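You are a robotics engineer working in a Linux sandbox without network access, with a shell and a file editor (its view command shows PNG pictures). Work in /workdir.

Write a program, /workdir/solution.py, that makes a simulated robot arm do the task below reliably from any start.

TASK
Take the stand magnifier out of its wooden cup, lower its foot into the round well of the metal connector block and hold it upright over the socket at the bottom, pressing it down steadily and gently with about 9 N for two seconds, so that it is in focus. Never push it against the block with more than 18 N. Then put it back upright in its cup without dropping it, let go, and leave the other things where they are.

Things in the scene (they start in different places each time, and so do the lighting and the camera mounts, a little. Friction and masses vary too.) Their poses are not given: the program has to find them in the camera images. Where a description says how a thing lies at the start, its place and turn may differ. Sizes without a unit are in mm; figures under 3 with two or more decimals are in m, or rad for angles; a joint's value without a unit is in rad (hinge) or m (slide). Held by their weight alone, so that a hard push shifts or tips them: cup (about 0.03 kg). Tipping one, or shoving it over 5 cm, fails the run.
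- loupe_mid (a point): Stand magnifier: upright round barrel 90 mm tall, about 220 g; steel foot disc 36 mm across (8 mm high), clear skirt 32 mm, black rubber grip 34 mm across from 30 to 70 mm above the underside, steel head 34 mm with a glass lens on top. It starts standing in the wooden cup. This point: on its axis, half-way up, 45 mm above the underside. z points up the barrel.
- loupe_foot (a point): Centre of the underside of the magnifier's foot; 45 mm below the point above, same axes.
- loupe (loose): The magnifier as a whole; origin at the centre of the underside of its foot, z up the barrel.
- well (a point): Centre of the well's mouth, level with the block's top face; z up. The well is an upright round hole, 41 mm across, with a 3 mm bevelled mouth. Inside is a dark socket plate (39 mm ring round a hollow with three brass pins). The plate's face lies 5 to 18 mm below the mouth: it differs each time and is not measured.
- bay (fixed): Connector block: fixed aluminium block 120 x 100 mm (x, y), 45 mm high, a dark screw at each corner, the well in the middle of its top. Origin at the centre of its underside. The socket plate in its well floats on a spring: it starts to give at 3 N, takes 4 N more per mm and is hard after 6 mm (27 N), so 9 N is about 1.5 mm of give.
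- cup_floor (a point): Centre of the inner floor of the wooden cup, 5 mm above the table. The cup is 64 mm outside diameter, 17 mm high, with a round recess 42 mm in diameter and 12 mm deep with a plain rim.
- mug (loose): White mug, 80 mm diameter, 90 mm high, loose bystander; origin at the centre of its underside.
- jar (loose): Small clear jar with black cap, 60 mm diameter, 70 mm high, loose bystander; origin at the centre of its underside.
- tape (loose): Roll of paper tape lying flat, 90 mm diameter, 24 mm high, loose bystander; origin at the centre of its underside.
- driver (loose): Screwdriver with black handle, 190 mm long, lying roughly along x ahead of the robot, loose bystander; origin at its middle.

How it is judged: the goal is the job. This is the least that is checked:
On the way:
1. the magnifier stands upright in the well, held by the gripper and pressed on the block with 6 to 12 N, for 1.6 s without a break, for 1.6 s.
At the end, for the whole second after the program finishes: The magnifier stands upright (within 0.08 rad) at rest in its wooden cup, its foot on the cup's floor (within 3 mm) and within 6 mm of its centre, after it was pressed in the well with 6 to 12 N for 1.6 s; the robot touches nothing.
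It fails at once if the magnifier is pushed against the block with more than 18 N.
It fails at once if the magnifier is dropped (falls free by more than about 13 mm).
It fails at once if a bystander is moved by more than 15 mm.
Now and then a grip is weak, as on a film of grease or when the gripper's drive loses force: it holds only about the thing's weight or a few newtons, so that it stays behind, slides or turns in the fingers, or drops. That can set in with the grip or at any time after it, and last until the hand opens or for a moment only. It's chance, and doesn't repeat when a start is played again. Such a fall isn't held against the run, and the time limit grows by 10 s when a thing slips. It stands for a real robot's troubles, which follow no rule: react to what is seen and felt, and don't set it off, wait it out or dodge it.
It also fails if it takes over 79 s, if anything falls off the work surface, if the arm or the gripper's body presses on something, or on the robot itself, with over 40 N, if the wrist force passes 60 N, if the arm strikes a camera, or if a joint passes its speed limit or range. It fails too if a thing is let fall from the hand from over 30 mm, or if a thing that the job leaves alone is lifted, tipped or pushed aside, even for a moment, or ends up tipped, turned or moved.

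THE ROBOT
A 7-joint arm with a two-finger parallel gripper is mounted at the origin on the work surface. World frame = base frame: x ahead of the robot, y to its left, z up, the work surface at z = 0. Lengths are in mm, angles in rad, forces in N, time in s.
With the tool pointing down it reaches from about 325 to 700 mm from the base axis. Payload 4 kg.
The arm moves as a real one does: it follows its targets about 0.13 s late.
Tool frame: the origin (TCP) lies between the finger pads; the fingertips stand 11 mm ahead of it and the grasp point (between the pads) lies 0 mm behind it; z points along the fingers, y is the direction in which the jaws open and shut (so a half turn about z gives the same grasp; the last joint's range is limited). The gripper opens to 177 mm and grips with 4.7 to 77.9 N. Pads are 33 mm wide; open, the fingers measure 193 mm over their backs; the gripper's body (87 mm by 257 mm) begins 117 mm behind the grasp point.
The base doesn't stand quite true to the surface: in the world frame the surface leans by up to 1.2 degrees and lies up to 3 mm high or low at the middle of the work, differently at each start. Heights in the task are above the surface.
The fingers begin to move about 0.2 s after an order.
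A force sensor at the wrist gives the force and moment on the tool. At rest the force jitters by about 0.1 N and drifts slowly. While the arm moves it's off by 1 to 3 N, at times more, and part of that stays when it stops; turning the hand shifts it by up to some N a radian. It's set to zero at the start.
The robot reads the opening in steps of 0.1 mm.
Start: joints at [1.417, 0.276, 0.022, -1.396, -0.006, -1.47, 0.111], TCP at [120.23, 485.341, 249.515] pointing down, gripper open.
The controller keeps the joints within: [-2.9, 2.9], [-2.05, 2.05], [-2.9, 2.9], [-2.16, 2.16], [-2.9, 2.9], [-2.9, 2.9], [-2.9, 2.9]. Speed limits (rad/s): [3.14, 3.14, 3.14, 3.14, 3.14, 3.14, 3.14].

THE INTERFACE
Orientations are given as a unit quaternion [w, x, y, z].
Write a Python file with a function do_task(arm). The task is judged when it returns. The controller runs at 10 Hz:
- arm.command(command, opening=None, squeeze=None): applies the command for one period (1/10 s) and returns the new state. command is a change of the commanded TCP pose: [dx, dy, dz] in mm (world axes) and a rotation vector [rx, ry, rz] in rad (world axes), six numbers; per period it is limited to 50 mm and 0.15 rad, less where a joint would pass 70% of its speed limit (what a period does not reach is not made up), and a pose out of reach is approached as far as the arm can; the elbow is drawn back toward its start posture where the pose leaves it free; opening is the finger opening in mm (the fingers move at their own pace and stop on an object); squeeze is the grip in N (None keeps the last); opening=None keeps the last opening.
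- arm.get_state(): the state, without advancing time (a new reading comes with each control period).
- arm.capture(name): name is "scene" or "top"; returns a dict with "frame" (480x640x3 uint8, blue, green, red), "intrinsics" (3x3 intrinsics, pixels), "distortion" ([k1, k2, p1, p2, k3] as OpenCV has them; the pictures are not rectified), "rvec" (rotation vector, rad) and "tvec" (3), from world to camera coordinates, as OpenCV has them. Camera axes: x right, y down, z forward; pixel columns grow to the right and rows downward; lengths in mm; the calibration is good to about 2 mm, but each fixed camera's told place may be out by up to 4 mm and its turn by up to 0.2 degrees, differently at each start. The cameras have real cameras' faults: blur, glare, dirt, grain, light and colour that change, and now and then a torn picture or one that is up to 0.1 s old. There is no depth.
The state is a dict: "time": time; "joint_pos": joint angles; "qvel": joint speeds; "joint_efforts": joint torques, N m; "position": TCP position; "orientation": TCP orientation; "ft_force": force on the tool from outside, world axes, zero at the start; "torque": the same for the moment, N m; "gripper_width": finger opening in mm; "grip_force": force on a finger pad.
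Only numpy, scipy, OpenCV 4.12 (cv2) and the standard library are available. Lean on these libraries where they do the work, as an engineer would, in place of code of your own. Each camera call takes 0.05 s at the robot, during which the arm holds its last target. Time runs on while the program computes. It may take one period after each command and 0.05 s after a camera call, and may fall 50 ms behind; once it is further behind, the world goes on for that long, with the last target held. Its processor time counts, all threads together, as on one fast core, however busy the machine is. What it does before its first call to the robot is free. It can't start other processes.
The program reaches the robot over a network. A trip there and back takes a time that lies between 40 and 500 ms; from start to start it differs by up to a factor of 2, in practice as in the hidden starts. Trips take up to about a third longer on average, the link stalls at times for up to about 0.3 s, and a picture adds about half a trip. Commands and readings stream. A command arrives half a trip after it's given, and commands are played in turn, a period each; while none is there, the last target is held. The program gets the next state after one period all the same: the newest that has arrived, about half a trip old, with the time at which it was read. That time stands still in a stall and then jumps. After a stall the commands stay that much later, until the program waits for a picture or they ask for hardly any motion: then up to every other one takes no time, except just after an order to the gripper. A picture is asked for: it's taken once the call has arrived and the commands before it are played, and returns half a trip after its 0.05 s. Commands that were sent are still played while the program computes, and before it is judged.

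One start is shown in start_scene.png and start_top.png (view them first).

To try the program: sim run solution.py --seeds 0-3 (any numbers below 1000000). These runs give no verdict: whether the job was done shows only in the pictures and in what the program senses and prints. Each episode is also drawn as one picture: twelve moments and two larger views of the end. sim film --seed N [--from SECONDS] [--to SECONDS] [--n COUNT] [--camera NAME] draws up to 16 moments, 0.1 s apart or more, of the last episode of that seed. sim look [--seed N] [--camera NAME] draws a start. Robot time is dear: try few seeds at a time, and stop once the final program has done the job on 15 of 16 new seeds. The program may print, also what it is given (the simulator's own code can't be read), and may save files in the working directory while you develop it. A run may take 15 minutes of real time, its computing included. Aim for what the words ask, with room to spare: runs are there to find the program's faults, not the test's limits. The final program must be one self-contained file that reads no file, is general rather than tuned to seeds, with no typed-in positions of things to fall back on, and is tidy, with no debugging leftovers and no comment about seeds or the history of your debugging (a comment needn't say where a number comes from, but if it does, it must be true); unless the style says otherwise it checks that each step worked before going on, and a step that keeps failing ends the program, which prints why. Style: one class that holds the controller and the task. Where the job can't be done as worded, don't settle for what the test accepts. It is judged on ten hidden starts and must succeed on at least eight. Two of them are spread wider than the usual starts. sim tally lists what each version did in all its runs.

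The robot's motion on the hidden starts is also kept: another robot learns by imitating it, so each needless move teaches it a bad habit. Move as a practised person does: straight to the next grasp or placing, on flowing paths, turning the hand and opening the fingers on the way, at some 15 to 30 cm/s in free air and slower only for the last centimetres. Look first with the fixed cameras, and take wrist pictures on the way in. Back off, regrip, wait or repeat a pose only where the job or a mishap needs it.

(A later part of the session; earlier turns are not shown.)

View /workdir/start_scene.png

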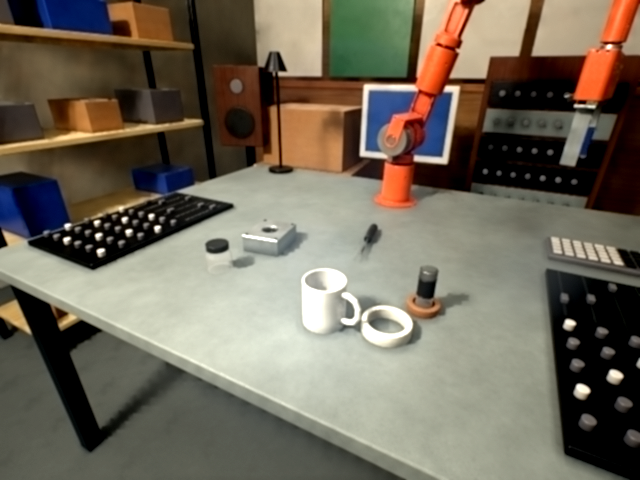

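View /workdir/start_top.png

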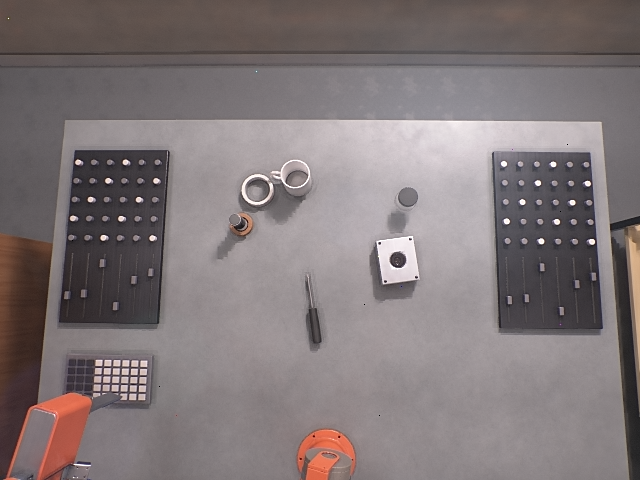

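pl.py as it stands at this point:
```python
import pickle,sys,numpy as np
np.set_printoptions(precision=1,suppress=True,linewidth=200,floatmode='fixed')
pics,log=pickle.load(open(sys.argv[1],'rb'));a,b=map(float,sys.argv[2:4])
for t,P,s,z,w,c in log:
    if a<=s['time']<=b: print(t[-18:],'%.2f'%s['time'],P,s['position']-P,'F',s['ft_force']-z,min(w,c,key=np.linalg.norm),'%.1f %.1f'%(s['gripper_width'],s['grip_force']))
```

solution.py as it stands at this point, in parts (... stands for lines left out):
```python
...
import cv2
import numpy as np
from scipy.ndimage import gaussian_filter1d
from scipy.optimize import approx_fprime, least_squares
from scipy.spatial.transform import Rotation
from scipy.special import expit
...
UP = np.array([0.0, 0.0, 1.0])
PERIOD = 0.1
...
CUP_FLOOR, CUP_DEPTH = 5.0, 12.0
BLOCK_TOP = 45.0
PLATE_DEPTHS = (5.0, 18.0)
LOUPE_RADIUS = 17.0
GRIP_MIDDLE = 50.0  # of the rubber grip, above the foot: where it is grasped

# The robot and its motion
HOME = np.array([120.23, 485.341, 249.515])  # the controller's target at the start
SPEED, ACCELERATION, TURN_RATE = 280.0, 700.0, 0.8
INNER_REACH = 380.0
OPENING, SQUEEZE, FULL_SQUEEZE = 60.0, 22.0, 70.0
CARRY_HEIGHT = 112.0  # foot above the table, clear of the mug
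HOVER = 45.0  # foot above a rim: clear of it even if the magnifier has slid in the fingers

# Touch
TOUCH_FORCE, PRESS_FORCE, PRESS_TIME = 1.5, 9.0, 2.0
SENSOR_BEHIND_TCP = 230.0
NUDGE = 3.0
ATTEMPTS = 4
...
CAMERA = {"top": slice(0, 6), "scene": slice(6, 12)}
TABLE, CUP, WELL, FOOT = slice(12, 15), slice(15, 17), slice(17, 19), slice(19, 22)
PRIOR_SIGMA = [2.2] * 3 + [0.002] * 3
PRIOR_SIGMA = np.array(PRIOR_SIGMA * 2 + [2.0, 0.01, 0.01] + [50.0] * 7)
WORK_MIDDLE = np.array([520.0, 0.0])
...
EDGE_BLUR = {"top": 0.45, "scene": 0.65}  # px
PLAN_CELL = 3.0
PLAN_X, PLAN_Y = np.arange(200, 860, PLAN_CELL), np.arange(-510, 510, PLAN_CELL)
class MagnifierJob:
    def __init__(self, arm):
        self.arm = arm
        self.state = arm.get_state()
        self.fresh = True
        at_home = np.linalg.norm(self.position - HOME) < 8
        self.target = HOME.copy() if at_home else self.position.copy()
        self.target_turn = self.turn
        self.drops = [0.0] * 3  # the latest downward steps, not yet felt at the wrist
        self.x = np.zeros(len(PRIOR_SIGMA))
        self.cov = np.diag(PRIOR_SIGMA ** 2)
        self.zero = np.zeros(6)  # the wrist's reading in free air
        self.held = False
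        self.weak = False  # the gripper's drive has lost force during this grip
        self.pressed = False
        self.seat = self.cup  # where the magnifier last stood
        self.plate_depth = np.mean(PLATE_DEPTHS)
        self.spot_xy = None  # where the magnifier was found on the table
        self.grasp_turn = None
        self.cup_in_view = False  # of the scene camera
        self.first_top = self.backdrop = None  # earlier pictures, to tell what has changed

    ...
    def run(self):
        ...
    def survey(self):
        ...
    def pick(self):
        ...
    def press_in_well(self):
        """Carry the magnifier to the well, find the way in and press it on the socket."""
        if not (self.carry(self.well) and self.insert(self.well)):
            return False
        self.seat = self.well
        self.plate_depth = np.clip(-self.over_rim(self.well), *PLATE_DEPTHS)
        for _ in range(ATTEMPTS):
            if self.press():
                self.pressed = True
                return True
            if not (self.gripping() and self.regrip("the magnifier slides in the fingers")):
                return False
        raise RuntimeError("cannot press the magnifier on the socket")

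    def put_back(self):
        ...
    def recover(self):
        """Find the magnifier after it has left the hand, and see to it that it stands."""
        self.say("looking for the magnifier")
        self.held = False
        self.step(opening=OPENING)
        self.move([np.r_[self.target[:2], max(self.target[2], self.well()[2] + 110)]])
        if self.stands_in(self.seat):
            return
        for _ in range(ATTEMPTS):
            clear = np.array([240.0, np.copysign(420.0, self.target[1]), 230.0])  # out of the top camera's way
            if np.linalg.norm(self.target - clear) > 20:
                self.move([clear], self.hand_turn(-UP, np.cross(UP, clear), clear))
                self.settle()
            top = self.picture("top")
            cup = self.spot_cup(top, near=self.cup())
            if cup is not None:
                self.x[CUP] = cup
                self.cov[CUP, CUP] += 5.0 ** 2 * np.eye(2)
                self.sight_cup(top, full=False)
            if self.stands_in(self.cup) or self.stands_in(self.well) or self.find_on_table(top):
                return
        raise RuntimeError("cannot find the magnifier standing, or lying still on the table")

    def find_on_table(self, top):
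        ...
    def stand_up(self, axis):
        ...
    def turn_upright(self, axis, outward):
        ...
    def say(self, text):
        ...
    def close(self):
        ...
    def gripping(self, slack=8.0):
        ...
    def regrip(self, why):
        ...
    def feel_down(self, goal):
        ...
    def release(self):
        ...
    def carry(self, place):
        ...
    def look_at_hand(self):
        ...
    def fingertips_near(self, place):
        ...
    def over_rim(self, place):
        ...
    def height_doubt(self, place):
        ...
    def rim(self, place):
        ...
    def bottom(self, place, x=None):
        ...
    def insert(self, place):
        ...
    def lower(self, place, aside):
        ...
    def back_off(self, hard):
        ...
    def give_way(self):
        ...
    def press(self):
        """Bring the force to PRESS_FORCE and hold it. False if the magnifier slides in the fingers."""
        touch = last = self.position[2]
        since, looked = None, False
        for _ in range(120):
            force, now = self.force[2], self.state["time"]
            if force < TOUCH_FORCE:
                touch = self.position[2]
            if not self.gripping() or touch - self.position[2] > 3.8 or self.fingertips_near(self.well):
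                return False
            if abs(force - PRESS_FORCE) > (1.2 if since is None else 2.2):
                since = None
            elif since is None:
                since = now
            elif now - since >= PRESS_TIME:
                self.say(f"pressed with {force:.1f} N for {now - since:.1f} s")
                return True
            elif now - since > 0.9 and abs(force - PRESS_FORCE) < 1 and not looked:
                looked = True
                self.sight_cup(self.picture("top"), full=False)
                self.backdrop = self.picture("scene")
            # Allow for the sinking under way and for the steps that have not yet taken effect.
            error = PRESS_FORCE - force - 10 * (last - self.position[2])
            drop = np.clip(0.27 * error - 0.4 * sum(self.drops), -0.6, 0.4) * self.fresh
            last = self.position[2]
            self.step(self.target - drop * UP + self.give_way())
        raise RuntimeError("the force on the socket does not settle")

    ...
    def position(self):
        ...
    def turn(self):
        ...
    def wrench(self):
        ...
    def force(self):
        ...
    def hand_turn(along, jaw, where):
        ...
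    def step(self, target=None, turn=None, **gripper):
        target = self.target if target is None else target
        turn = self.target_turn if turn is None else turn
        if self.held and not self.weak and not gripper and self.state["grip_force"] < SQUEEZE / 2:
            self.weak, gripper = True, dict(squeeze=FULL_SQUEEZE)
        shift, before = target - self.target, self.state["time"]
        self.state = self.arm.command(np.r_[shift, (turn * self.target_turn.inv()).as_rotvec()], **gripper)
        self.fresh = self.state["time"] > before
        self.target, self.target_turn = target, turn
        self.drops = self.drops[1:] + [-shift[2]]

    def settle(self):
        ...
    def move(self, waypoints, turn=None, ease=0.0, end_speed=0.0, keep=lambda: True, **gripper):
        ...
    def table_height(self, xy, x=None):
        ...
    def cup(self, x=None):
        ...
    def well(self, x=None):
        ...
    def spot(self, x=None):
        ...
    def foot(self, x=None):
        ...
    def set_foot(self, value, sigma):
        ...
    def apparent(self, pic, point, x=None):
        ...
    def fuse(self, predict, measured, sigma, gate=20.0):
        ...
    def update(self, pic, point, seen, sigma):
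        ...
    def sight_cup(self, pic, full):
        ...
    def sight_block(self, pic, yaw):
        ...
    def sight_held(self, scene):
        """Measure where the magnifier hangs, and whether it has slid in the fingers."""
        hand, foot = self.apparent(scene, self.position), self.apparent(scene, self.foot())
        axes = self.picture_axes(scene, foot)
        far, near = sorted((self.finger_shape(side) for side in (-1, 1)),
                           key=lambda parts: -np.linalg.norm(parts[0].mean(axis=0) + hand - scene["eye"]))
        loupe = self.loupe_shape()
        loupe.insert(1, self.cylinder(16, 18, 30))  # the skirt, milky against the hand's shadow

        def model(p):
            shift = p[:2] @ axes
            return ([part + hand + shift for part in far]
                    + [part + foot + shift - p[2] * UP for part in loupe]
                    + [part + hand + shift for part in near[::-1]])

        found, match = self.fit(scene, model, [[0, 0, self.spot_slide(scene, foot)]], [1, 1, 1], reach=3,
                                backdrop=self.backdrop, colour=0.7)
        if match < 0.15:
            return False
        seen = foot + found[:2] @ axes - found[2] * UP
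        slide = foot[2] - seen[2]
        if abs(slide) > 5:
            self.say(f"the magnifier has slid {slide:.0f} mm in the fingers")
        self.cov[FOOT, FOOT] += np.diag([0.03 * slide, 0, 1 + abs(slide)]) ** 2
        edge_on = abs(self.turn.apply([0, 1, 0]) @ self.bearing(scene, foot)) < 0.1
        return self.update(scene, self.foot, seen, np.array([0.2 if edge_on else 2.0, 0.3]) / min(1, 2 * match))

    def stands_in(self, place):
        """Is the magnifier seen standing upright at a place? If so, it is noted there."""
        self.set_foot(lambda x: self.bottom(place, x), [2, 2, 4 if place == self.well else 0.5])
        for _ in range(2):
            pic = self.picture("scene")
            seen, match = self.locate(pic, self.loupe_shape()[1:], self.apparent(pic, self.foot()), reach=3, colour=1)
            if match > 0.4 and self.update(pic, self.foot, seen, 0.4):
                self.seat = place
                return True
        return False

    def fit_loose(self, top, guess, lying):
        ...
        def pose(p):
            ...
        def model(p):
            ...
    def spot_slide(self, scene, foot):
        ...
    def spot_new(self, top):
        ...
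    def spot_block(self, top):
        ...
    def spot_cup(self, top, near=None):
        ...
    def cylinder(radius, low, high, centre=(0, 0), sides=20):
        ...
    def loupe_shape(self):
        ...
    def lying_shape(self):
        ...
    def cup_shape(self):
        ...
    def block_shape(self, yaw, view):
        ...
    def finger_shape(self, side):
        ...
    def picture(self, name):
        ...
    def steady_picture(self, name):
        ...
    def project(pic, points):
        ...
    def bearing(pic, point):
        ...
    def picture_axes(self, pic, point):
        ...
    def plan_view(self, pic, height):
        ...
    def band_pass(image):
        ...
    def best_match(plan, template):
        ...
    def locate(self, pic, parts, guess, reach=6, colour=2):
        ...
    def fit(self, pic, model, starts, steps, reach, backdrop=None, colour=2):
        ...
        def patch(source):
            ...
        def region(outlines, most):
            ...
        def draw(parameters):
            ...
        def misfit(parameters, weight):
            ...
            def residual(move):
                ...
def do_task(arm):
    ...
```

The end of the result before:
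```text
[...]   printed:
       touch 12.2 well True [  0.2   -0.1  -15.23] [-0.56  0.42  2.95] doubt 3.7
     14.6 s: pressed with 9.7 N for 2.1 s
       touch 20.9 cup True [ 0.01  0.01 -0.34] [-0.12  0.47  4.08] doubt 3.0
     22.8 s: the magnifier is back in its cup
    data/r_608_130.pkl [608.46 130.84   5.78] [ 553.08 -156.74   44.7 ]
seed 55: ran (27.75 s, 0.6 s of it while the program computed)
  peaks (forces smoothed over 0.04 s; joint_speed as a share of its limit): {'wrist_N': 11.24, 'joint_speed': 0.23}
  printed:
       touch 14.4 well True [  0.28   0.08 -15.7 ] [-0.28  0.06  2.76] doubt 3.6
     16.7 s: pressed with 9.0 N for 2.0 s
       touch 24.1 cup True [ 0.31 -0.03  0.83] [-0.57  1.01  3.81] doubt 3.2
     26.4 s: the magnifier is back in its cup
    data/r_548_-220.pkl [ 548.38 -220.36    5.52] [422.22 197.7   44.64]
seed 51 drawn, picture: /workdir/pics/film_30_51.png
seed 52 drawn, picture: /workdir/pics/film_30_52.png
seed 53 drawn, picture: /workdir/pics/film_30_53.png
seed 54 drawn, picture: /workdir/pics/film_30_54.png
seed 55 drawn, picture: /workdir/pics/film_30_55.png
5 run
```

```bash
cd /workdir; python3 pl.py data/r_536_-288.pkl 12.5 20.6 | cut -c1-125
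```

```text
lower.step 12.54 [594.0 181.3 101.4] [-0.1  0.5  1.8] F [-0.3  0.7  0.0] [ -0.2   0.8 -12.3] 33.5 22.0
lower.step 12.63 [594.0 181.3 100.6] [-0.1  0.6  1.8] F [ 0.1  0.4 -0.5] [ -0.2   0.9 -13.1] 33.5 22.0
lower.step 12.74 [594.0 181.3  99.8] [-0.1  0.6  1.7] F [-0.2  0.0  0.8] [ -0.2   0.9 -14.0] 33.5 22.0
lower.step 12.83 [594.0 181.3  98.9] [0.2 0.5 2.4] F [-0.2  0.3  2.9] [  0.2   0.8 -14.2] 33.5 22.0
press.step 12.93 [594.0 181.3  98.5] [0.3 0.2 2.3] F [-0.8  0.2  4.4] [  0.4   0.5 -14.7] 33.5 22.0
press.step 13.03 [594.0 181.3  99.1] [0.4 0.1 0.9] F [-0.3  0.1  4.9] [  0.4   0.4 -15.5] 33.5 22.0
press.step 13.14 [594.0 181.3  99.7] [ 0.3  0.0 -0.4] F [-0.4 -0.4  4.9] [  0.3   0.3 -16.2] 33.5 22.0
press.step 13.23 [594.0 181.3 100.1] [ 0.3  0.0 -0.8] F [-0.5  0.1  5.0] [  0.3   0.3 -16.2] 33.5 22.0
press.step 13.33 [594.0 181.3  99.7] [ 0.3  0.0 -0.4] F [-0.4  0.1  5.0] [  0.3   0.3 -16.2] 33.5 22.0
press.step 13.44 [594.0 181.3  99.3] [ 0.3  0.0 -0.0] F [-0.4 -0.1  5.0] [  0.3   0.3 -16.2] 33.5 22.0
press.step 13.53 [594.0 181.3  98.9] [0.3 0.0 0.4] F [-0.3 -0.0  4.9] [  0.3   0.3 -16.2] 33.5 22.0
press.step 13.64 [594.0 181.3  98.5] [0.3 0.0 0.8] F [-0.5 -0.2  4.9] [  0.3   0.3 -16.2] 33.5 22.0
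press.step 13.73 [594.0 181.3  98.1] [0.3 0.0 1.2] F [-0.3  0.1  4.9] [  0.3   0.3 -16.2] 33.5 22.0
press.step 13.83 [594.0 181.3  97.7] [ 0.3 -0.0  1.5] F [-0.4 -0.1  5.2] [  0.3   0.2 -16.3] 33.5 22.0
press.step 13.87 [594.0 181.3  97.5] [ 0.3 -0.0  1.6] F [-0.6  0.1  5.6] [  0.3   0.2 -16.4] 33.5 22.0
press.step 14.03 [594.0 181.3  97.2] [-0.0 -0.1  1.0] F [-0.0  0.5  5.4] [ -0.1   0.1 -17.3] 33.5 22.0
press.step 14.13 [594.0 181.3  97.8] [-0.0 -0.1  0.1] F [0.2 0.2 5.1] [ -0.0   0.1 -17.6] 33.5 22.0
press.step 14.22 [594.0 181.3  97.5] [-0.1 -0.1  0.0] F [-0.2  0.1  5.4] [ -0.1   0.1 -18.0] 33.5 22.0
press.step 14.33 [594.0 181.3  97.5] [-0.1 -0.1 -0.0] F [-0.0 -0.1  5.1] [ -0.1   0.1 -18.0] 33.5 22.0
press.step 14.44 [594.0 181.3  97.1] [-0.1 -0.1  0.4] F [0.3 0.3 5.4] [ -0.1   0.1 -18.0] 33.5 22.0
press.step 14.53 [594.0 181.3  96.7] [-0.1 -0.1  0.8] F [ 0.0 -0.1  5.1] [ -0.1   0.1 -18.0] 33.5 22.0
press.step 14.63 [594.0 181.3  96.3] [ 0.0 -0.1  1.1] F [-0.2  0.2  5.2] [  0.0   0.1 -18.1] 33.5 22.0
release.step 14.72 [594.0 181.3  97.9] [ 0.1 -0.2 -0.9] F [0.1 0.1 5.1] [  0.0   0.1 -18.4] 33.5 22.0
release.step 14.84 [594.0 181.3  97.9] [ 0.0 -0.2 -1.3] F [-0.3  0.1  5.0] [  0.0   0.1 -18.4] 33.5 22.0
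release.step 14.94 [594.0 181.3  97.9] [ 0.0 -0.2 -1.3] F [-0.1 -0.1  5.1] [  0.0   0.1 -18.4] 33.5 22.0
release.step 15.03 [594.0 181.3  97.9] [-0.2 -0.4 -1.6] F [-0.2  0.2  1.9] [  0.0   0.1 -18.4] 40.2 0.0
move.step 15.12 [594.1 181.3  94.9] [-0.5 -0.4  1.5] F [ 0.2 -0.2  2.1] [  0.0   0.1 -14.2] 55.2 0.0
move.step 15.23 [594.5 181.2  87.4] [-1.1 -0.4  9.0] F [-0.0 -0.7  2.0] [  0.0   0.1 -14.2] 59.6 0.0
move.step 15.34 [594.7 181.1  82.5] [-1.3 -0.3 13.5] F [-0.0 -0.5  2.9] [  0.0   0.1 -14.2] 59.9 0.0
move.step 15.44 [594.8 181.1  80.8] [-0.8 -0.1 10.1] F [-0.1  0.6  1.6] [  0.0   0.1 -14.2] 60.0 0.0
pick.step 15.53 [594.8 181.1  80.8] [-0.6 -0.1  4.8] F [0.4 0.3 1.4] [  0.0   0.1 -14.2] 60.0 0.0
close.step 15.63 [594.8 181.1  80.8] [-0.4 -0.1  1.4] F [-0.2  0.2  2.0] [  0.0   0.1 -14.2] 60.0 0.0
close.step 15.74 [594.8 181.1  80.8] [-0.2 -0.1  0.4] F [ 0.2 -0.5  2.5] [  0.0   0.1 -14.2] 60.0 0.0
close.step 15.83 [594.8 181.1  80.8] [-0.0 -0.1  0.2] F [ 0.0 -0.2  2.3] [  0.0   0.1 -14.2] 60.0 0.0
close.step 15.93 [594.8 181.1  80.8] [ 0.0 -0.1  0.2] F [-0.1 -0.5  2.4] [  0.0   0.1 -14.2] 51.9 0.0
close.step 16.03 [594.8 181.1  80.8] [ 0.0 -0.0  0.1] F [0.0 0.1 2.6] [  0.0   0.1 -14.2] 33.7 17.0
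close.step 16.12 [594.8 181.1  80.8] [ 0.0 -0.0  0.1] F [ 0.1 -0.0  2.6] [  0.0   0.1 -14.2] 33.5 21.9
press.step 16.23 [594.8 181.1  80.4] [0.0 0.0 0.5] F [-0.0  0.6  3.2] [  0.1  -0.1 -14.2] 33.4 22.1
press.step 16.33 [594.8 181.1  80.0] [ 0.0 -0.0  0.8] F [ 0.5 -0.3  2.3] [  0.1  -0.1 -14.3] 33.8 4.8
press.step 16.43 [594.8 181.1  79.6] [ 0.1 -0.1  1.0] F [ 0.3 -0.4  2.6] [  0.1  -0.2 -14.5] 33.8 4.7
press.step 16.54 [594.8 181.1  79.2] [ 0.1 -0.2  1.0] F [ 0.3 -0.0  2.6] [  0.1  -0.3 -15.0] 33.8 4.7
press.step 16.62 [594.8 181.1  79.1] [ 0.1 -0.2  0.7] F [0.2 0.1 2.4] [  0.1  -0.3 -15.3] 33.8 4.7
press.step 16.73 [594.8 181.1  78.7] [ 0.1 -0.2  0.7] F [0.1 0.2 2.3] [  0.1  -0.3 -15.7] 33.8 4.7
press.step 16.83 [594.8 181.1  78.4] [ 0.1 -0.2  0.7] F [0.0 0.2 2.5] [  0.1  -0.3 -16.0] 33.8 4.7
press.step 16.94 [594.8 181.1  78.0] [ 0.1 -0.1  0.8] F [ 0.2 -0.3  2.3] [  0.1  -0.2 -16.3] 33.8 4.7
press.step 17.03 [594.8 181.1  77.6] [ 0.1 -0.1  1.0] F [-0.1 -0.3  2.6] [  0.1  -0.2 -16.5] 33.8 4.7
press.step 17.13 [594.8 181.1  77.2] [ 0.1 -0.1  1.0] F [-0.2  0.0  2.2] [  0.1  -0.2 -16.9] 33.8 4.7
press.step 17.23 [594.8 181.1  76.8] [ 0.1 -0.1  1.0] F [-0.4 -0.7  2.4] [  0.1  -0.2 -17.3] 33.8 4.7
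press.step 17.33 [594.8 181.1  76.6] [ 0.1 -0.1  0.8] F [ 0.1 -0.2  3.0] [  0.1  -0.2 -17.7] 33.8 4.7
press.step 17.37 [594.8 181.1  76.4] [ 0.1 -0.1  0.9] F [ 0.1 -0.6  3.0] [  0.1  -0.2 -17.8] 33.8 4.7
press.step 17.52 [594.8 181.1  76.0] [ 0.1 -0.1  0.7] F [ 0.2 -0.3  2.7] [  0.1  -0.2 -18.3] 33.8 4.7
release.step 17.63 [594.8 181.1  77.3] [ 0.1 -0.1 -0.6] F [ 0.0 -0.4  2.8] [  0.1  -0.2 -18.5] 33.8 4.7
release.step 17.73 [594.8 181.1  77.3] [ 0.1 -0.1 -0.9] F [ 0.1 -0.4  2.3] [  0.1  -0.2 -18.5] 33.8 4.7
release.step 17.84 [594.8 181.1  77.3] [ 0.1 -0.1 -1.0] F [-0.1 -0.5  2.5] [  0.1  -0.2 -18.5] 33.8 4.7
release.step 17.93 [594.8 181.1  77.3] [ 0.0 -0.1 -1.0] F [ 0.0 -0.6  2.3] [  0.1  -0.2 -18.5] 38.1 0.0
release.step 18.04 [594.8 181.1  77.3] [-0.0 -0.0 -1.0] F [-0.3 -0.6  1.9] [  0.1  -0.2 -18.5] 55.4 0.0
move.step 18.13 [594.8 180.9  79.4] [-0.1  0.2 -3.1] F [-0.1 -0.6  2.5] [  0.1  -0.2 -14.2] 59.3 0.0
move.step 18.24 [594.9 180.8  80.8] [-0.5  0.1 -4.5] F [ 0.0 -0.1  2.1] [  0.1  -0.2 -14.2] 59.9 0.0
pick.step 18.33 [594.9 180.8  80.8] [-1.4 -0.2 -4.5] F [-0.2 -0.4  2.2] [  0.1  -0.2 -14.2] 60.0 0.0
close.step 18.44 [594.9 180.8  80.8] [-1.6 -0.4 -3.6] F [-0.1 -0.4  2.1] [  0.1  -0.2 -14.2] 60.0 0.0
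close.step 18.54 [594.9 180.8  80.8] [-1.2 -0.3 -2.8] F [-0.1 -0.3  2.2] [  0.1  -0.2 -14.2] 60.0 0.0
close.step 18.63 [594.9 180.8  80.8] [-0.8 -0.2 -1.9] F [ 0.3 -0.1  2.0] [  0.1  -0.2 -14.2] 60.0 0.0
close.step 18.74 [594.9 180.8  80.8] [-0.5 -0.0 -1.0] F [ 0.1 -0.3  2.3] [  0.1  -0.2 -14.2] 54.5 0.0
close.step 18.83 [594.9 180.8  80.8] [-0.3  0.0 -0.6] F [ 0.1 -0.6  2.1] [  0.1  -0.2 -14.2] 38.3 0.0
close.step 18.93 [594.9 180.8  80.8] [-0.3  0.1 -0.3] F [ 0.2 -0.5  1.7] [  0.1  -0.2 -14.2] 33.4 21.9
close.step 19.04 [594.9 180.8  80.8] [-0.3  0.1 -0.3] F [-0.0 -0.9  1.8] [  0.1  -0.2 -14.2] 33.4 21.9
press.step 19.13 [594.9 180.8  80.4] [-0.3  0.1  0.1] F [ 0.3 -0.2  0.9] [  0.1  -0.3 -14.2] 33.4 21.9
press.step 19.24 [594.9 180.8  80.0] [-0.3  0.0  0.5] F [ 0.3 -0.3  0.5] [  0.1  -0.3 -14.1] 33.4 21.9
press.step 19.34 [594.9 180.8  79.6] [-0.3 -0.0  0.9] F [-0.1 -0.2  0.7] [  0.1  -0.3 -14.2] 33.4 21.9
press.step 19.43 [594.9 180.8  79.2] [-0.3 -0.1  1.3] F [ 0.1 -0.4  0.6] [  0.2  -0.4 -14.2] 33.4 21.9
press.step 19.54 [594.9 180.8  78.8] [-0.3 -0.1  1.7] F [-0.1 -0.1  0.8] [  0.2  -0.4 -14.2] 33.4 21.9
press.step 19.63 [594.9 180.8  78.4] [-0.1 -0.1  2.1] F [-0.2 -0.3  1.1] [  0.4  -0.4 -14.2] 33.4 21.9
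press.step 19.72 [594.9 180.8  78.0] [0.5 0.1 2.5] F [ 0.2 -0.1  0.7] [  1.0  -0.1 -14.2] 33.4 21.9
press.step 19.83 [594.9 180.8  77.6] [1.1 0.4 2.9] F [ 0.5 -0.4  0.7] [  1.7   0.1 -14.2] 33.4 21.9
press.step 19.93 [594.9 180.8  77.2] [1.2 0.4 3.2] F [-0.5  0.1  3.0] [  1.8   0.2 -14.3] 33.4 21.9
press.step 20.04 [594.9 180.8  76.8] [1.1 0.4 3.2] F [0.0 0.1 4.1] [  1.8   0.2 -14.6] 33.4 21.9
press.step 20.14 [594.9 180.8  76.9] [1.1 0.4 2.9] F [-0.2 -0.4  5.0] [  1.8   0.2 -14.9] 33.4 21.9
press.step 20.23 [594.9 180.8  76.8] [1.1 0.4 2.7] F [ 0.2 -0.1  5.8] [  1.8   0.2 -15.1] 33.4 21.9
press.step 20.33 [594.9 180.8  76.7] [1.1 0.4 2.4] F [ 0.0 -0.4  7.5] [  1.8   0.2 -15.5] 33.4 21.9
press.step 20.43 [594.9 180.8  77.3] [1.1 0.4 1.5] F [ 0.2 -0.1  8.3] [  1.8   0.2 -15.8] 33.4 21.9
press.step 20.54 [594.9 180.8  77.7] [1.1 0.4 1.2] F [-0.0 -0.0  8.4] [  1.8   0.2 -15.8] 33.4 21.9
```

```bash
cd /workdir; python3 - <<'E'
s=open('solution.py').read()
def rep(a,b,new):
    global s
    i=s.index(a);j=s.index(b,i);s=s[:i]+new+s[j:]
def sub(a,b):
    global s
    assert a in s,a
    s=s.replace(a,b)
rep("        if self.held and not self.weak and not gripper","        shift, before","")
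sub("        self.fresh = self.state[\"time\"] > before\n","        self.fresh = self.state[\"time\"] > before\n        self.weak = self.weak or self.state[\"grip_force\"] < SQUEEZE / 2\n")
sub("OPENING, SQUEEZE, FULL_SQUEEZE = 60.0, 22.0, 70.0","OPENING, SQUEEZE = 60.0, 22.0")
sub("# the gripper's drive has lost force during this grip","# the grip force has dropped since the fingers closed")
sub('''            if not self.gripping() or touch - self.position[2] > 3.8 or self.fingertips_near(self.well):''',
'''            slid = touch - self.position[2] - max(force - 3, 0) / 4  # sunk by more than the plate gives
            if self.weak or not self.gripping() or slid > 2.2 or self.fingertips_near(self.well):''')
sub('''        if not (self.carry(self.well) and self.insert(self.well)):
            return False
''','''        if self.seat == self.well:  # it fell in: only take its weight before pressing
            self.move([self.target + 4 * UP])
            self.settle()
        elif not self.carry(self.well):
            return False
        if not self.insert(self.well):
            return False
''')
sub('''        if self.stands_in(self.seat):
            return
''','''        if any(self.stands_in(place) for place in dict.fromkeys((self.seat, self.cup, self.well))):
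            return
''')
rep("        if abs(slide) > 5:","    def stands_in",'''        edge_on = abs(self.turn.apply([0, 1, 0]) @ self.bearing(scene, foot)) < 0.1
        if abs(slide) > 4:
            self.say(f"the magnifier hangs {slide:.0f} mm lower than it was grasped")
        elif not edge_on:  # a slanted view is good enough only to show a slide
            return True
        self.cov[FOOT, FOOT] += np.diag([0.03 * slide, 0, 1 + abs(slide)]) ** 2
        return self.update(scene, self.foot, seen, np.array([0.2 if edge_on else 2.0, 0.3]) / min(1, 2 * match))

''')
open('solution.py','w').write(s)
E
cat solution.py; awk 'length>120{print FILENAME": "FNR}' solution.py
```

```text
"""Take the stand magnifier from its cup, press it on the socket in the well, and put it back.

The two fixed cameras find the things by fitting drawn shapes to the pictures. A Kalman filter
joins these sightings and also estimates the cameras' mounting errors and the lean of the table.
The last millimetres are done by touch. Units: mm, rad, N, s.
"""
import cv2
import numpy as np
from scipy.ndimage import gaussian_filter1d
from scipy.optimize import approx_fprime, least_squares
from scipy.spatial.transform import Rotation
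from scipy.special import expit

cv2.setNumThreads(1)

UP = np.array([0.0, 0.0, 1.0])
PERIOD = 0.1

# The things
CUP_FLOOR, CUP_DEPTH = 5.0, 12.0
BLOCK_TOP = 45.0
PLATE_DEPTHS = (5.0, 18.0)
LOUPE_RADIUS = 17.0
GRIP_MIDDLE = 50.0  # of the rubber grip, above the foot: where it is grasped

# The robot and its motion
HOME = np.array([120.23, 485.341, 249.515])  # the controller's target at the start
SPEED, ACCELERATION, TURN_RATE = 280.0, 700.0, 0.8
INNER_REACH = 380.0
OPENING, SQUEEZE = 60.0, 22.0
CARRY_HEIGHT = 112.0  # foot above the table, clear of the mug
HOVER = 45.0  # foot above a rim: clear of it even if the magnifier has slid in the fingers

# Touch
TOUCH_FORCE, PRESS_FORCE, PRESS_TIME = 1.5, 9.0, 2.0
SENSOR_BEHIND_TCP = 230.0
NUDGE = 3.0
ATTEMPTS = 4

# The filter's state: each camera's shift and turn, the table's height and slopes, the places of cup
# and well, and the magnifier's foot (in the world, or in the tool frame while it is held).
CAMERA = {"top": slice(0, 6), "scene": slice(6, 12)}
TABLE, CUP, WELL, FOOT = slice(12, 15), slice(15, 17), slice(17, 19), slice(19, 22)
PRIOR_SIGMA = [2.2] * 3 + [0.002] * 3
PRIOR_SIGMA = np.array(PRIOR_SIGMA * 2 + [2.0, 0.01, 0.01] + [50.0] * 7)
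WORK_MIDDLE = np.array([520.0, 0.0])

# The pictures
EDGE_BLUR = {"top": 0.45, "scene": 0.65}  # px
PLAN_CELL = 3.0
PLAN_X, PLAN_Y = np.arange(200, 860, PLAN_CELL), np.arange(-510, 510, PLAN_CELL)


class MagnifierJob:
    def __init__(self, arm):
        self.arm = arm
        self.state = arm.get_state()
        self.fresh = True
        at_home = np.linalg.norm(self.position - HOME) < 8
        self.target = HOME.copy() if at_home else self.position.copy()
        self.target_turn = self.turn
        self.drops = [0.0] * 3  # the latest downward steps, not yet felt at the wrist
        self.x = np.zeros(len(PRIOR_SIGMA))
        self.cov = np.diag(PRIOR_SIGMA ** 2)
        self.zero = np.zeros(6)  # the wrist's reading in free air
        self.held = False
        self.weak = False  # the grip force has dropped since the fingers closed
        self.pressed = False
        self.seat = self.cup  # where the magnifier last stood
        self.plate_depth = np.mean(PLATE_DEPTHS)
        self.spot_xy = None  # where the magnifier was found on the table
        self.grasp_turn = None
        self.cup_in_view = False  # of the scene camera
        self.first_top = self.backdrop = None  # earlier pictures, to tell what has changed

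    # ------------------------------------------------------------------ the task

    def run(self):
        self.survey()
        for _ in range(ATTEMPTS):
            if self.pick() and (self.pressed or self.press_in_well()) and self.put_back():
                break
            self.recover()
            if self.pressed and self.seat == self.cup:
                break
        else:
            raise RuntimeError("the magnifier keeps slipping")
        self.say("the magnifier is back in its cup")

    def survey(self):
        """Find the cup with the magnifier, and the block, before moving."""
        for _ in range(ATTEMPTS):
            top = self.steady_picture("top")
            cup, block = self.spot_cup(top), self.spot_block(top)
            if cup is None or block is None:
                continue
            self.x[CUP], self.x[WELL] = cup, block[:2]
            yaw = self.sight_block(top, block[2])
            if yaw is not None and self.sight_cup(top, full=True):
                break
        else:
            raise RuntimeError("cannot find the cup and the block in the top picture")
        scene = self.steady_picture("scene")
        self.cup_in_view = self.sight_cup(scene, full=True)
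        self.sight_block(scene, yaw)
        self.set_foot(self.cup, [0.7, 0.7, 0.2])
        self.first_top, self.backdrop = top, scene
        # Jaws across the scene camera's line of sight, so that it sees the magnifier between them.
        self.grasp_turn = self.hand_turn(-UP, np.cross(UP, self.bearing(scene, self.well())), self.well())

    def pick(self):
        """Grasp the standing magnifier from above."""
        grasp = self.foot() + GRIP_MIDDLE * UP
        way = [grasp] if np.linalg.norm((self.target - grasp)[:2]) < 8 else [grasp + 95 * UP, grasp]
        self.move(way, self.grasp_turn, opening=OPENING)
        self.step()
        return self.close()

    def press_in_well(self):
        """Carry the magnifier to the well, find the way in and press it on the socket."""
        if self.seat == self.well:  # it fell in: only take its weight before pressing
            self.move([self.target + 4 * UP])
            self.settle()
        elif not self.carry(self.well):
            return False
        if not self.insert(self.well):
            return False
        self.seat = self.well
        self.plate_depth = np.clip(-self.over_rim(self.well), *PLATE_DEPTHS)
        for _ in range(ATTEMPTS):
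            if self.press():
                self.pressed = True
                return True
            if not (self.gripping() and self.regrip("the magnifier slides in the fingers")):
                return False
        raise RuntimeError("cannot press the magnifier on the socket")

    def put_back(self):
        """Carry the magnifier to its cup, stand it on the floor and let go."""
        if not (self.carry(self.cup) and self.insert(self.cup)):
            return False
        self.seat = self.cup
        self.release()
        self.move([self.target + 75 * UP], ease=5)
        self.settle()
        return self.stands_in(self.cup) or not self.cup_in_view

    def recover(self):
        """Find the magnifier after it has left the hand, and see to it that it stands."""
        self.say("looking for the magnifier")
        self.held = False
        self.step(opening=OPENING)
        self.move([np.r_[self.target[:2], max(self.target[2], self.well()[2] + 110)]])
        if any(self.stands_in(place) for place in dict.fromkeys((self.seat, self.cup, self.well))):
            return
        for _ in range(ATTEMPTS):
            clear = np.array([240.0, np.copysign(420.0, self.target[1]), 230.0])  # out of the top camera's way
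            if np.linalg.norm(self.target - clear) > 20:
                self.move([clear], self.hand_turn(-UP, np.cross(UP, clear), clear))
                self.settle()
            top = self.picture("top")
            cup = self.spot_cup(top, near=self.cup())
            if cup is not None:
                self.x[CUP] = cup
                self.cov[CUP, CUP] += 5.0 ** 2 * np.eye(2)
                self.sight_cup(top, full=False)
            if self.stands_in(self.cup) or self.stands_in(self.well) or self.find_on_table(top):
                return
        raise RuntimeError("cannot find the magnifier standing, or lying still on the table")

    def find_on_table(self, top):
        """Look for the magnifier on the table, and stand it up if it lies."""
        found = [(*self.fit_loose(top, guess, lying), lying) for guess in self.spot_new(top) for lying in (False, True)]
        _, centre, _, lying = max(found, key=lambda each: each[0])
        match, later, axis = self.fit_loose(self.picture("top"), centre, lying)
        if match < 0.5 or np.linalg.norm(later - centre) > 3:
            return False
        self.say(f"it {'lies' if lying else 'stands'} on the table")
        self.spot_xy, self.seat = later[:2], self.spot
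        self.set_foot(lambda x: self.spot(x) + (LOUPE_RADIUS * UP - GRIP_MIDDLE * axis) * lying, [15, 15, 0.5])
        self.update(top, lambda x: self.foot(x) + GRIP_MIDDLE * axis, later, 0.3)
        return not lying or self.stand_up(axis)

    def stand_up(self, axis):
        """Grasp the lying magnifier with the hand leaning over its head, turn it upright and set it down."""
        outward = np.r_[self.spot_xy, 0] / np.linalg.norm(self.spot_xy)
        lean = np.radians(45 - 15 * max(axis @ outward, 0))  # less where the wrist would be out of reach
        along, jaw = -np.cos(lean) * UP - np.sin(lean) * axis, np.cross(axis, UP)
        grasp = self.foot() + GRIP_MIDDLE * axis + 5 * UP
        self.move([grasp + 130 * UP, grasp + 30 * UP], self.hand_turn(along, jaw, grasp))
        self.settle()
        if np.linalg.norm(self.position - grasp - 30 * UP) > 6:
            raise RuntimeError("the magnifier lies out of reach")
        self.feel_down(grasp)
        if self.close():
            self.move([grasp + 30 * UP], ease=12)
            self.settle()
            if self.weak or not self.gripping(slack=1.5):
                self.feel_down(grasp + UP)
                self.release()
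        standing = self.held and self.turn_upright(axis, outward)
        self.held = False
        self.move([self.target + 110 * UP], ease=5, opening=OPENING)
        if standing:
            self.move([self.foot() + (GRIP_MIDDLE + 95) * UP], self.grasp_turn)
            self.settle()
        return standing

    def turn_upright(self, axis, outward):
        # Once upright the wrist is on the side of the foot; swing it round if that is away from the base.
        beyond = np.arctan2(np.cross(axis, outward)[2], axis @ outward)
        swing = Rotation.from_rotvec((beyond - np.clip(beyond, -np.pi / 2, np.pi / 2)) * UP)
        upright = swing * Rotation.from_rotvec(np.pi / 2 * np.cross(axis, UP)) * self.target_turn
        hover = self.spot() + 25 * UP - upright.apply(self.x[FOOT])
        self.move([hover + 20 * UP, hover], upright, keep=self.gripping)
        self.settle()
        if not (self.gripping() and self.lower(self.spot, np.zeros(3))):
            return False
        upside_down = self.over_rim(self.spot) < -8
        self.release()
        if upside_down:
            raise RuntimeError("the magnifier stands on its head")
        self.set_foot(lambda x: np.r_[x[FOOT][:2], self.spot(x)[2]], [2, 2, 0.5])
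        return True

    def say(self, text):
        print(f"{self.state['time']:5.1f} s: {text}")

    # ------------------------------------------------------------------ handling

    def close(self):
        """Close the fingers on the magnifier and note how it sits in the hand."""
        self.step(opening=0.0, squeeze=SQUEEZE)
        for _ in range(15):
            width = self.state["gripper_width"]
            self.step()
            if self.fresh and width < OPENING - 10 and abs(self.state["gripper_width"] - width) < 0.3:
                break
        if not self.gripping():
            return False
        origin, into_hand = self.position, self.turn.inv()
        jaw = self.turn.apply([0, 1, 0])
        # The jaws centre the magnifier, and may push the light cup along with it.
        self.set_foot(lambda x: into_hand.apply(x[FOOT] - origin) * [1, 0, 1], [0.5, 0.3, 0.3])
        if self.seat == self.cup:
            self.cov[CUP, CUP] += 4 * np.outer(jaw[:2], jaw[:2]) + 0.3 * np.eye(2)
        self.held, self.weak = True, False
        return True

    def gripping(self, slack=8.0):
        return 2 * LOUPE_RADIUS - slack < self.state["gripper_width"] < 2 * LOUPE_RADIUS + 4

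    def regrip(self, why):
        """Let go of the magnifier where it stands and grasp it anew."""
        self.say(f"{why}: gripping anew")
        self.release()
        self.set_foot(lambda x: np.r_[x[FOOT][:2], self.bottom(self.seat, x)[2]], [0.3, 0.3, 1.5])
        return self.pick()

    def feel_down(self, goal):
        """Go slowly to a goal, or until something is in the way."""
        self.zero = self.wrench
        if not self.move([goal], ease=np.inf, keep=lambda: np.linalg.norm(self.force) < 5):
            self.step(self.position + UP)
        self.settle()

    def release(self):
        """Stop pushing on the standing magnifier and open the fingers."""
        self.step(np.r_[self.target[:2], self.position[2] + 0.5], opening=OPENING)
        self.set_foot(self.foot, [0.7, 0.7, 0.5])
        self.held = False
        for _ in range(15):
            self.step()
            if self.state["gripper_width"] > 2 * LOUPE_RADIUS + 6:
                return
        raise RuntimeError("the fingers do not open")

    def carry(self, place):
        """Lift the magnifier straight out, bring it over a place and look at it there."""
        for _ in range(ATTEMPTS):
            start, offset = self.target, self.position - self.foot()
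            hover = self.rim(place) + HOVER * UP + offset
            level = self.table_height(hover[:2]) + CARRY_HEIGHT + offset[2]
            lifted = np.r_[start[:2], max(level, start[2] + 90)]
            if self.move([lifted, np.r_[hover[:2], level], hover], ease=14,
                         keep=lambda: self.gripping() and not (self.weak and self.target[2] < start[2] + 16)):
                self.settle()
                self.look_at_hand()
                return self.gripping()
            if not self.gripping():
                return False
            self.feel_down(start + 2 * UP)
            if not self.regrip("the grip is weak"):
                return False
        raise RuntimeError("the grip stays weak")

    def look_at_hand(self):
        for _ in range(3):
            scene = self.picture("scene")
            if not self.gripping():
                return
            if self.sight_held(scene):
                return
        self.say("cannot see the magnifier in the hand: going on by touch")
        self.cov[FOOT, FOOT] += np.diag([0, 0, 5.0 ** 2])

    def fingertips_near(self, place):
        return (self.position - self.rim(place))[2] < 19

    def over_rim(self, place):
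        return (self.foot() - self.rim(place))[2]

    def height_doubt(self, place):
        """How far the foot's height over a place may be off."""
        slope = approx_fprime(self.x, lambda x: (self.foot(x) - place(x))[2], 1e-6)
        return 1.0 + 2.0 * np.sqrt(slope @ self.cov @ slope)

    def rim(self, place):
        return place() + (CUP_DEPTH * UP if place == self.cup else 0)

    def bottom(self, place, x=None):
        """Where the foot rests at a place."""
        return place(x) - (self.plate_depth * UP if place == self.well else 0)

    def insert(self, place):
        """Lower the foot into the well or the cup until it stands on the bottom."""
        aside = np.zeros(3)
        for attempt in range(8):
            if not self.lower(place, aside):
                return False
            height, doubt = self.over_rim(place), self.height_doubt(place)
            inside = height < (-CUP_DEPTH / 2 if place == self.cup else 1 - doubt)
            away = None if inside else self.back_off(hard=place == self.cup or height > doubt - 5)
< truncated lines 334-623 >
....turn.apply([0, 1, 0]) @ self.bearing(scene, foot)) < 0.1
        if abs(slide) > 4:
            self.say(f"the magnifier hangs {slide:.0f} mm lower than it was grasped")
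        elif not edge_on:  # a slanted view is good enough only to show a slide
            return True
        self.cov[FOOT, FOOT] += np.diag([0.03 * slide, 0, 1 + abs(slide)]) ** 2
        return self.update(scene, self.foot, seen, np.array([0.2 if edge_on else 2.0, 0.3]) / min(1, 2 * match))

    def stands_in(self, place):
        """Is the magnifier seen standing upright at a place? If so, it is noted there."""
        self.set_foot(lambda x: self.bottom(place, x), [2, 2, 4 if place == self.well else 0.5])
        for _ in range(2):
            pic = self.picture("scene")
            seen, match = self.locate(pic, self.loupe_shape()[1:], self.apparent(pic, self.foot()), reach=3, colour=1)
            if match > 0.4 and self.update(pic, self.foot, seen, 0.4):
                self.seat = place
                return True
        return False

    def fit_loose(self, top, guess, lying):
        """Fit the magnifier, lying or standing on the table: the match, its grip's middle and its axis."""
        middle = np.r_[guess[:2], self.table_height(guess[:2]) + (LOUPE_RADIUS if lying else GRIP_MIDDLE)]
        middle = top["eye"] + (guess - top["eye"]) * (middle - top["eye"])[2] / (guess - top["eye"])[2]
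        parts = self.lying_shape() if lying else self.loupe_shape()

        def pose(p):
            return middle + [p[0], p[1], 0], Rotation.from_euler("yz", [np.pi / 2, p[2]] if lying else [0, 0])

        def model(p):
            centre, turn = pose(p)
            return [centre + turn.apply(part - GRIP_MIDDLE * UP) for part in parts]

        starts = [[0, 0, yaw] for yaw in np.radians(np.arange(0, 360, 15))] if lying else [[0, 0]]
        found, match = self.fit(top, model, starts, [1, 1, 0.03][:len(starts[0])], reach=5, backdrop=self.first_top)
        if lying:  # which end is the head?
            found, match = self.fit(top, model, [found, found + [0, 0, np.pi]], [1, 1, 0.03], reach=0,
                                    backdrop=self.first_top)
        centre, turn = pose(found)
        return match, centre, turn.apply(UP)

    def spot_slide(self, scene, foot):
        """How far the magnifier hangs lower than thought, roughly, from the lower edge of its black grip."""
        view = self.bearing(scene, foot)
        front = [LOUPE_RADIUS * (np.sin(a) * np.cross(view, UP) - np.cos(a) * view) for a in np.linspace(-0.8, 0.8, 9)]
        slides = np.arange(-35.0, 60.0)
        points = foot + np.array(front) + (30 - slides)[:, None, None] * UP
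        pixels = np.float32(self.project(scene, points)).reshape(len(slides), -1, 2)
        light = cv2.remap(scene["frame"], pixels, None, cv2.INTER_LINEAR).max(axis=2)
        profile = np.log(np.percentile(light, 30, axis=1) + 15)
        edge = np.correlate(profile, np.r_[np.full(24, -1 / 24), np.full(12, 1 / 12)])
        return slides[edge.argmax() + 24]

    def spot_new(self, top):
        """The likeliest few places within reach where something dark has appeared."""
        before, now = (np.log(self.plan_view(pic, LOUPE_RADIUS).max(axis=2) + 20) for pic in (self.first_top, top))
        darker = cv2.GaussianBlur(before - now, (0, 0), 3) - cv2.GaussianBlur(before - now, (0, 0), 12)
        x, y = np.meshgrid(PLAN_X, PLAN_Y, indexing="ij")
        peaks = (darker == cv2.dilate(darker, np.ones((21, 21)))) & (np.abs(np.hypot(x, y) - 540) < 240) & (np.abs(y) < 440)
        return [np.array([x[peaks][i], y[peaks][i], LOUPE_RADIUS]) for i in np.argsort(-darker[peaks])[:3]]

    def spot_block(self, top):
        """The block's rough place and turn, from its bright face with the dark well and screws."""
        detail = self.band_pass(self.plan_view(top, BLOCK_TOP).mean(axis=2))
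        detail /= np.sqrt(cv2.GaussianBlur(detail ** 2, (0, 0), 3) + 9)
        x, y = np.mgrid[-30:31, -30:31] * PLAN_CELL
        found = []
        for yaw in np.radians(np.arange(-90, 90, 6)):
            a, b = np.abs(x * np.cos(yaw) + y * np.sin(yaw)), np.abs(y * np.cos(yaw) - x * np.sin(yaw))
            face = np.where((a < 60) & (b < 50), 1, 0.5) * (np.hypot(a, b) > 21) * (np.hypot(a - 52, b - 42) > 4)
            found.append((*self.best_match(detail, self.band_pass(np.float32(face))), yaw))
        match, *pose = max(found)
        return pose if match > 0.4 else None

    def spot_cup(self, top, near=None):
        """The cup's rough place, from its ring of warm colour."""
        warmth = self.plan_view(top, CUP_FLOOR + CUP_DEPTH) @ np.float32([-0.6, -0.4, 1])
        radius = np.hypot(*np.mgrid[-17:18, -17:18]) * PLAN_CELL
        ring = cv2.GaussianBlur(np.float32((radius > 20) & (radius < 32)), (0, 0), 1)
        match, *place = self.best_match(warmth, ring)
        return place if match > 0.5 and (near is None or np.linalg.norm(place - near[:2]) < 60) else None

    # ------------------------------------------------------------------ shapes: convex parts, far to near

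    @staticmethod
    def cylinder(radius, low, high, centre=(0, 0), sides=20):
        angle = np.linspace(0, 2 * np.pi, sides, endpoint=False)
        ring = centre + radius * np.c_[np.cos(angle), np.sin(angle)]
        return np.vstack([np.c_[ring, np.full(sides, z)] for z in (low, high)])

    def loupe_shape(self):
        """Foot, grip, head, head's top and lens; the clear skirt is left out."""
        return [self.cylinder(*size) for size in
                ((18, 6, 8), (17, 30, 70), (17, 70, 90), (17, 90, 90), (14, 90, 90))]

    def lying_shape(self):
        """The magnifier seen from its -x side: skirt and grip are plain, the steel shines in stripes."""
        angles = np.radians(np.linspace(80, 280, 7))
        stripes = [np.array([[radius * np.cos(a), radius * np.sin(a), z] for a in pair for z in ends])
                   for radius, *ends in ((18, 0, 8), (17, 70, 90)) for pair in zip(angles, angles[1:])]
        return [self.cylinder(16, 8, 30), self.cylinder(17, 30, 70)] + stripes

    def cup_shape(self):
        return [self.cylinder(*size) for size in ((32, -5, 12), (32, 12, 12), (21, 12, 12))]

    def block_shape(self, yaw, view):
        turn = Rotation.from_rotvec(yaw * UP)
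        signs = np.array([[1, 1], [-1, 1], [-1, -1], [1, -1]])
        face = np.c_[signs * [60, 50], np.zeros(4)]
        sides = [np.array([a, b, a - BLOCK_TOP * UP, b - BLOCK_TOP * UP])
                 for a, b in zip(face, np.roll(face, 1, axis=0))
                 if turn.apply(a + b) @ view > 0.1 * np.linalg.norm(a + b) * np.linalg.norm(view)]
        screws = [self.cylinder(3.7, 0, 0, sign * [52, 42], sides=8) for sign in signs]
        parts = sides + [face] + screws + [self.cylinder(23.5, 0, 0), self.cylinder(20.5, -3, -3)]
        return [turn.apply(part) for part in parts]

    def finger_shape(self, side):
        """The tapered finger, in three lengths since the light changes along it, and its pad."""
        sections = [[(y, z) for z in ends for y in (2.5, 7.4 - z / 28)] for ends in ((11, -25), (-25, -62), (-62, -115))]
        sections.append([(y, z) for z in (11, -62) for y in (0, 2.5)])
        inner = self.state["gripper_width"] / 2
        return [self.turn.apply([[x, side * (inner + y), z] for x in (-16.5, 16.5) for y, z in section])
                for section in sections]

    # ------------------------------------------------------------------ pictures

    def picture(self, name):
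        pic = dict(self.arm.capture(name), name=name)
        pic["eye"] = -cv2.Rodrigues(pic["rvec"])[0].T @ np.ravel(pic["tvec"])
        self.state = self.arm.get_state()
        return pic

    def steady_picture(self, name):
        """The median of three pictures, which is rid of a torn one."""
        pics = [self.picture(name) for _ in range(3)]
        a, b, c = (pic["frame"] for pic in pics)
        return dict(pics[0], frame=np.clip(a, np.minimum(b, c), np.maximum(b, c)))

    @staticmethod
    def project(pic, points):
        points = np.reshape(points, (-1, 3)).astype(float)
        return cv2.projectPoints(points, pic["rvec"], pic["tvec"], pic["intrinsics"], pic["distortion"])[0][:, 0]

    @staticmethod
    def bearing(pic, point):
        level = (point - pic["eye"]) * [1, 1, 0]
        return level / np.linalg.norm(level)

    def picture_axes(self, pic, point):
        """The two directions in which a camera sees a point move."""
        if pic["name"] == "top":
            return np.eye(3)[:2]
        return np.array([np.cross(self.bearing(pic, point), UP), UP])

    def plan_view(self, pic, height):
        """The picture laid out on a level plane, rows along x and columns along y."""
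        x, y = np.meshgrid(PLAN_X[::6], PLAN_Y[::6], indexing="ij")
        coarse = self.project(pic, np.dstack([x, y, np.full_like(x, height)])).reshape(*x.shape, 2)
        rows, columns = np.float32(np.mgrid[:len(PLAN_X), :len(PLAN_Y)] / 6)
        options = dict(interpolation=cv2.INTER_LINEAR, borderMode=cv2.BORDER_REPLICATE)
        pixels = cv2.remap(np.float32(coarse), columns, rows, **options)
        return np.float32(cv2.remap(pic["frame"], pixels, None, **options))

    @staticmethod
    def band_pass(image):
        return cv2.GaussianBlur(image, (0, 0), 0.7) - cv2.GaussianBlur(image, (0, 0), 3)

    @staticmethod
    def best_match(plan, template):
        _, match, _, (column, row) = cv2.minMaxLoc(cv2.matchTemplate(plan, template, cv2.TM_CCOEFF_NORMED))
        return match, PLAN_X[row + len(template) // 2], PLAN_Y[column + len(template) // 2]

    def locate(self, pic, parts, guess, reach=6, colour=2):
        """Where near a guess a rigid shape is seen, and how well it matches."""
        axes = self.picture_axes(pic, guess)
        shift, match = self.fit(pic, lambda p: [part + guess + p @ axes for part in parts], [[0, 0]], [1, 1],
                                reach, colour=colour)
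        return guess + shift @ axes, match

    def fit(self, pic, model, starts, steps, reach, backdrop=None, colour=2):
        """Fit model(parameters) to a picture, each part in the plain colour that suits it best.
        The first two parameters shift the model and are first searched for, up to reach px.
        Returns the parameters and the share of the picture's detail that they explain."""
        starts, steps = np.array(starts, float), np.array(steps, float)
        outline = np.int32(np.vstack([self.project(pic, np.vstack(model(start))) for start in starts]))
        margin = reach + 10
        low, high = outline.min(axis=0) - margin, outline.max(axis=0) + margin
        width, height = (int(size) for size in high - low + 1)

        def patch(source):
            cut = cv2.getRectSubPix(source["frame"], (width, height), tuple(map(float, (low + high) / 2)))
            return (cv2.cvtColor(cut, cv2.COLOR_BGR2YCrCb) - np.float32([0, 128, 128])) * np.float32([1, colour, colour])

        detail = self.band_pass(patch(pic))
        behind = np.zeros((0, height, width), np.float32) if backdrop is None else patch(backdrop).transpose(2, 0, 1) / 100
        grid = np.float32(np.mgrid[:height, :width][::-1])

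        def region(outlines, most):
            mask = cv2.fillConvexPoly(np.zeros((height, width), np.uint8), cv2.convexHull(outlines - low), 1)
            inside = np.argwhere(cv2.dilate(mask, cv2.getStructuringElement(cv2.MORPH_ELLIPSE, (7, 7))))
            return np.random.default_rng(0).permutation(inside)[:most].T

        def draw(parameters):
            parts = model(parameters)
            pixels = np.float32(self.project(pic, np.vstack(parts)) - low)
            layers = np.concatenate([behind, np.zeros((len(parts), height, width), np.float32)])
            for index, corners in enumerate(np.split(pixels, np.cumsum([len(part) for part in parts])[:-1]), len(behind)):
                hull = cv2.convexHull(corners)[:, 0]
                left, top, across, down = cv2.boundingRect(hull)
                box = np.s_[:, max(top - 3, 0):top + down + 3, max(left - 3, 0):left + across + 3]
                normal = np.diff(hull, axis=0, append=hull[:1])[:, ::-1] * np.float32([1, -1])
                normal /= np.hypot(*normal.T)[:, None] + 1e-6
                inside = ((normal * hull).sum(axis=1)[:, None, None] - np.tensordot(normal, grid[box], 1)).min(axis=0)
                cover = expit(np.maximum(inside / EDGE_BLUR[pic["name"]], -15))
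                layers[:index][box] *= 1 - cover
                layers[index][box[1:]] = cover
            drawn = self.band_pass(layers.reshape(-1, width)).reshape(layers.shape)
            return drawn[:, rows, columns].T.astype(float)

        def misfit(parameters, weight):
            layers, seen = draw(parameters) * weight, detail[rows, columns] * weight
            colours = np.linalg.solve(layers.T @ layers + 1e-3 * np.eye(layers.shape[1]), layers.T @ seen)
            return seen - layers @ colours

        rows, columns = region(outline, 1500)
        shifts = np.mgrid[-reach:reach + 1, -reach:reach + 1].reshape(2, -1).T
        shifted = detail.reshape(-1, 3).take((rows * width + columns)[:, None] + shifts @ [1, width], axis=0)
        shifted = shifted.reshape(len(rows), -1)
        energy = [np.square(np.float32(np.linalg.qr(draw(start))[0].T) @ shifted) for start in starts] + [shifted ** 2]
        energy = np.array([each.sum(axis=0).reshape(-1, 3).sum(axis=1) for each in energy])
        explained = energy[:-1] / np.sqrt(energy[-1] + 1)
        which, shift = np.unravel_index(explained.argmax(), explained.shape)
        best = starts[which]
        slope = approx_fprime(best, lambda p: self.project(pic, model(p)[0].mean(axis=0))[0], 0.01)
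        best[:2] += np.linalg.solve(slope[:, :2], shifts[shift])

        rows, columns = region(np.int32(self.project(pic, np.vstack(model(best)))), 6000)
        for _ in range(2):
            error = np.linalg.norm(misfit(best, 1.0), axis=1, keepdims=True)
            weight = 1 / np.sqrt(1 + (error / (4 * np.median(error) + 2)) ** 2)

            def residual(move):
                return misfit(best + move * steps, weight).ravel()

            best = best + steps * least_squares(
                residual, np.zeros(len(best)), lambda move: approx_fprime(move, residual, 0.05),
                x_scale=3, ftol=4e-3, max_nfev=4).x
        news = detail[rows, columns]
        if backdrop is not None:
            old = self.band_pass(patch(backdrop))[rows, columns]
            news = news - old @ np.linalg.lstsq(old, news, rcond=None)[0]
        return best, 1 - np.square(misfit(best, 1.0)).sum() / (np.square(news).sum() + 1)


def do_task(arm):
    job = MagnifierJob(arm)
    try:
        job.run()
    except RuntimeError as reason:
        job.say(f"stopped: {reason}")
solution.py: 680
solution.py: 740
solution.py: 813
solution.py: 816
solution.py: 828
```

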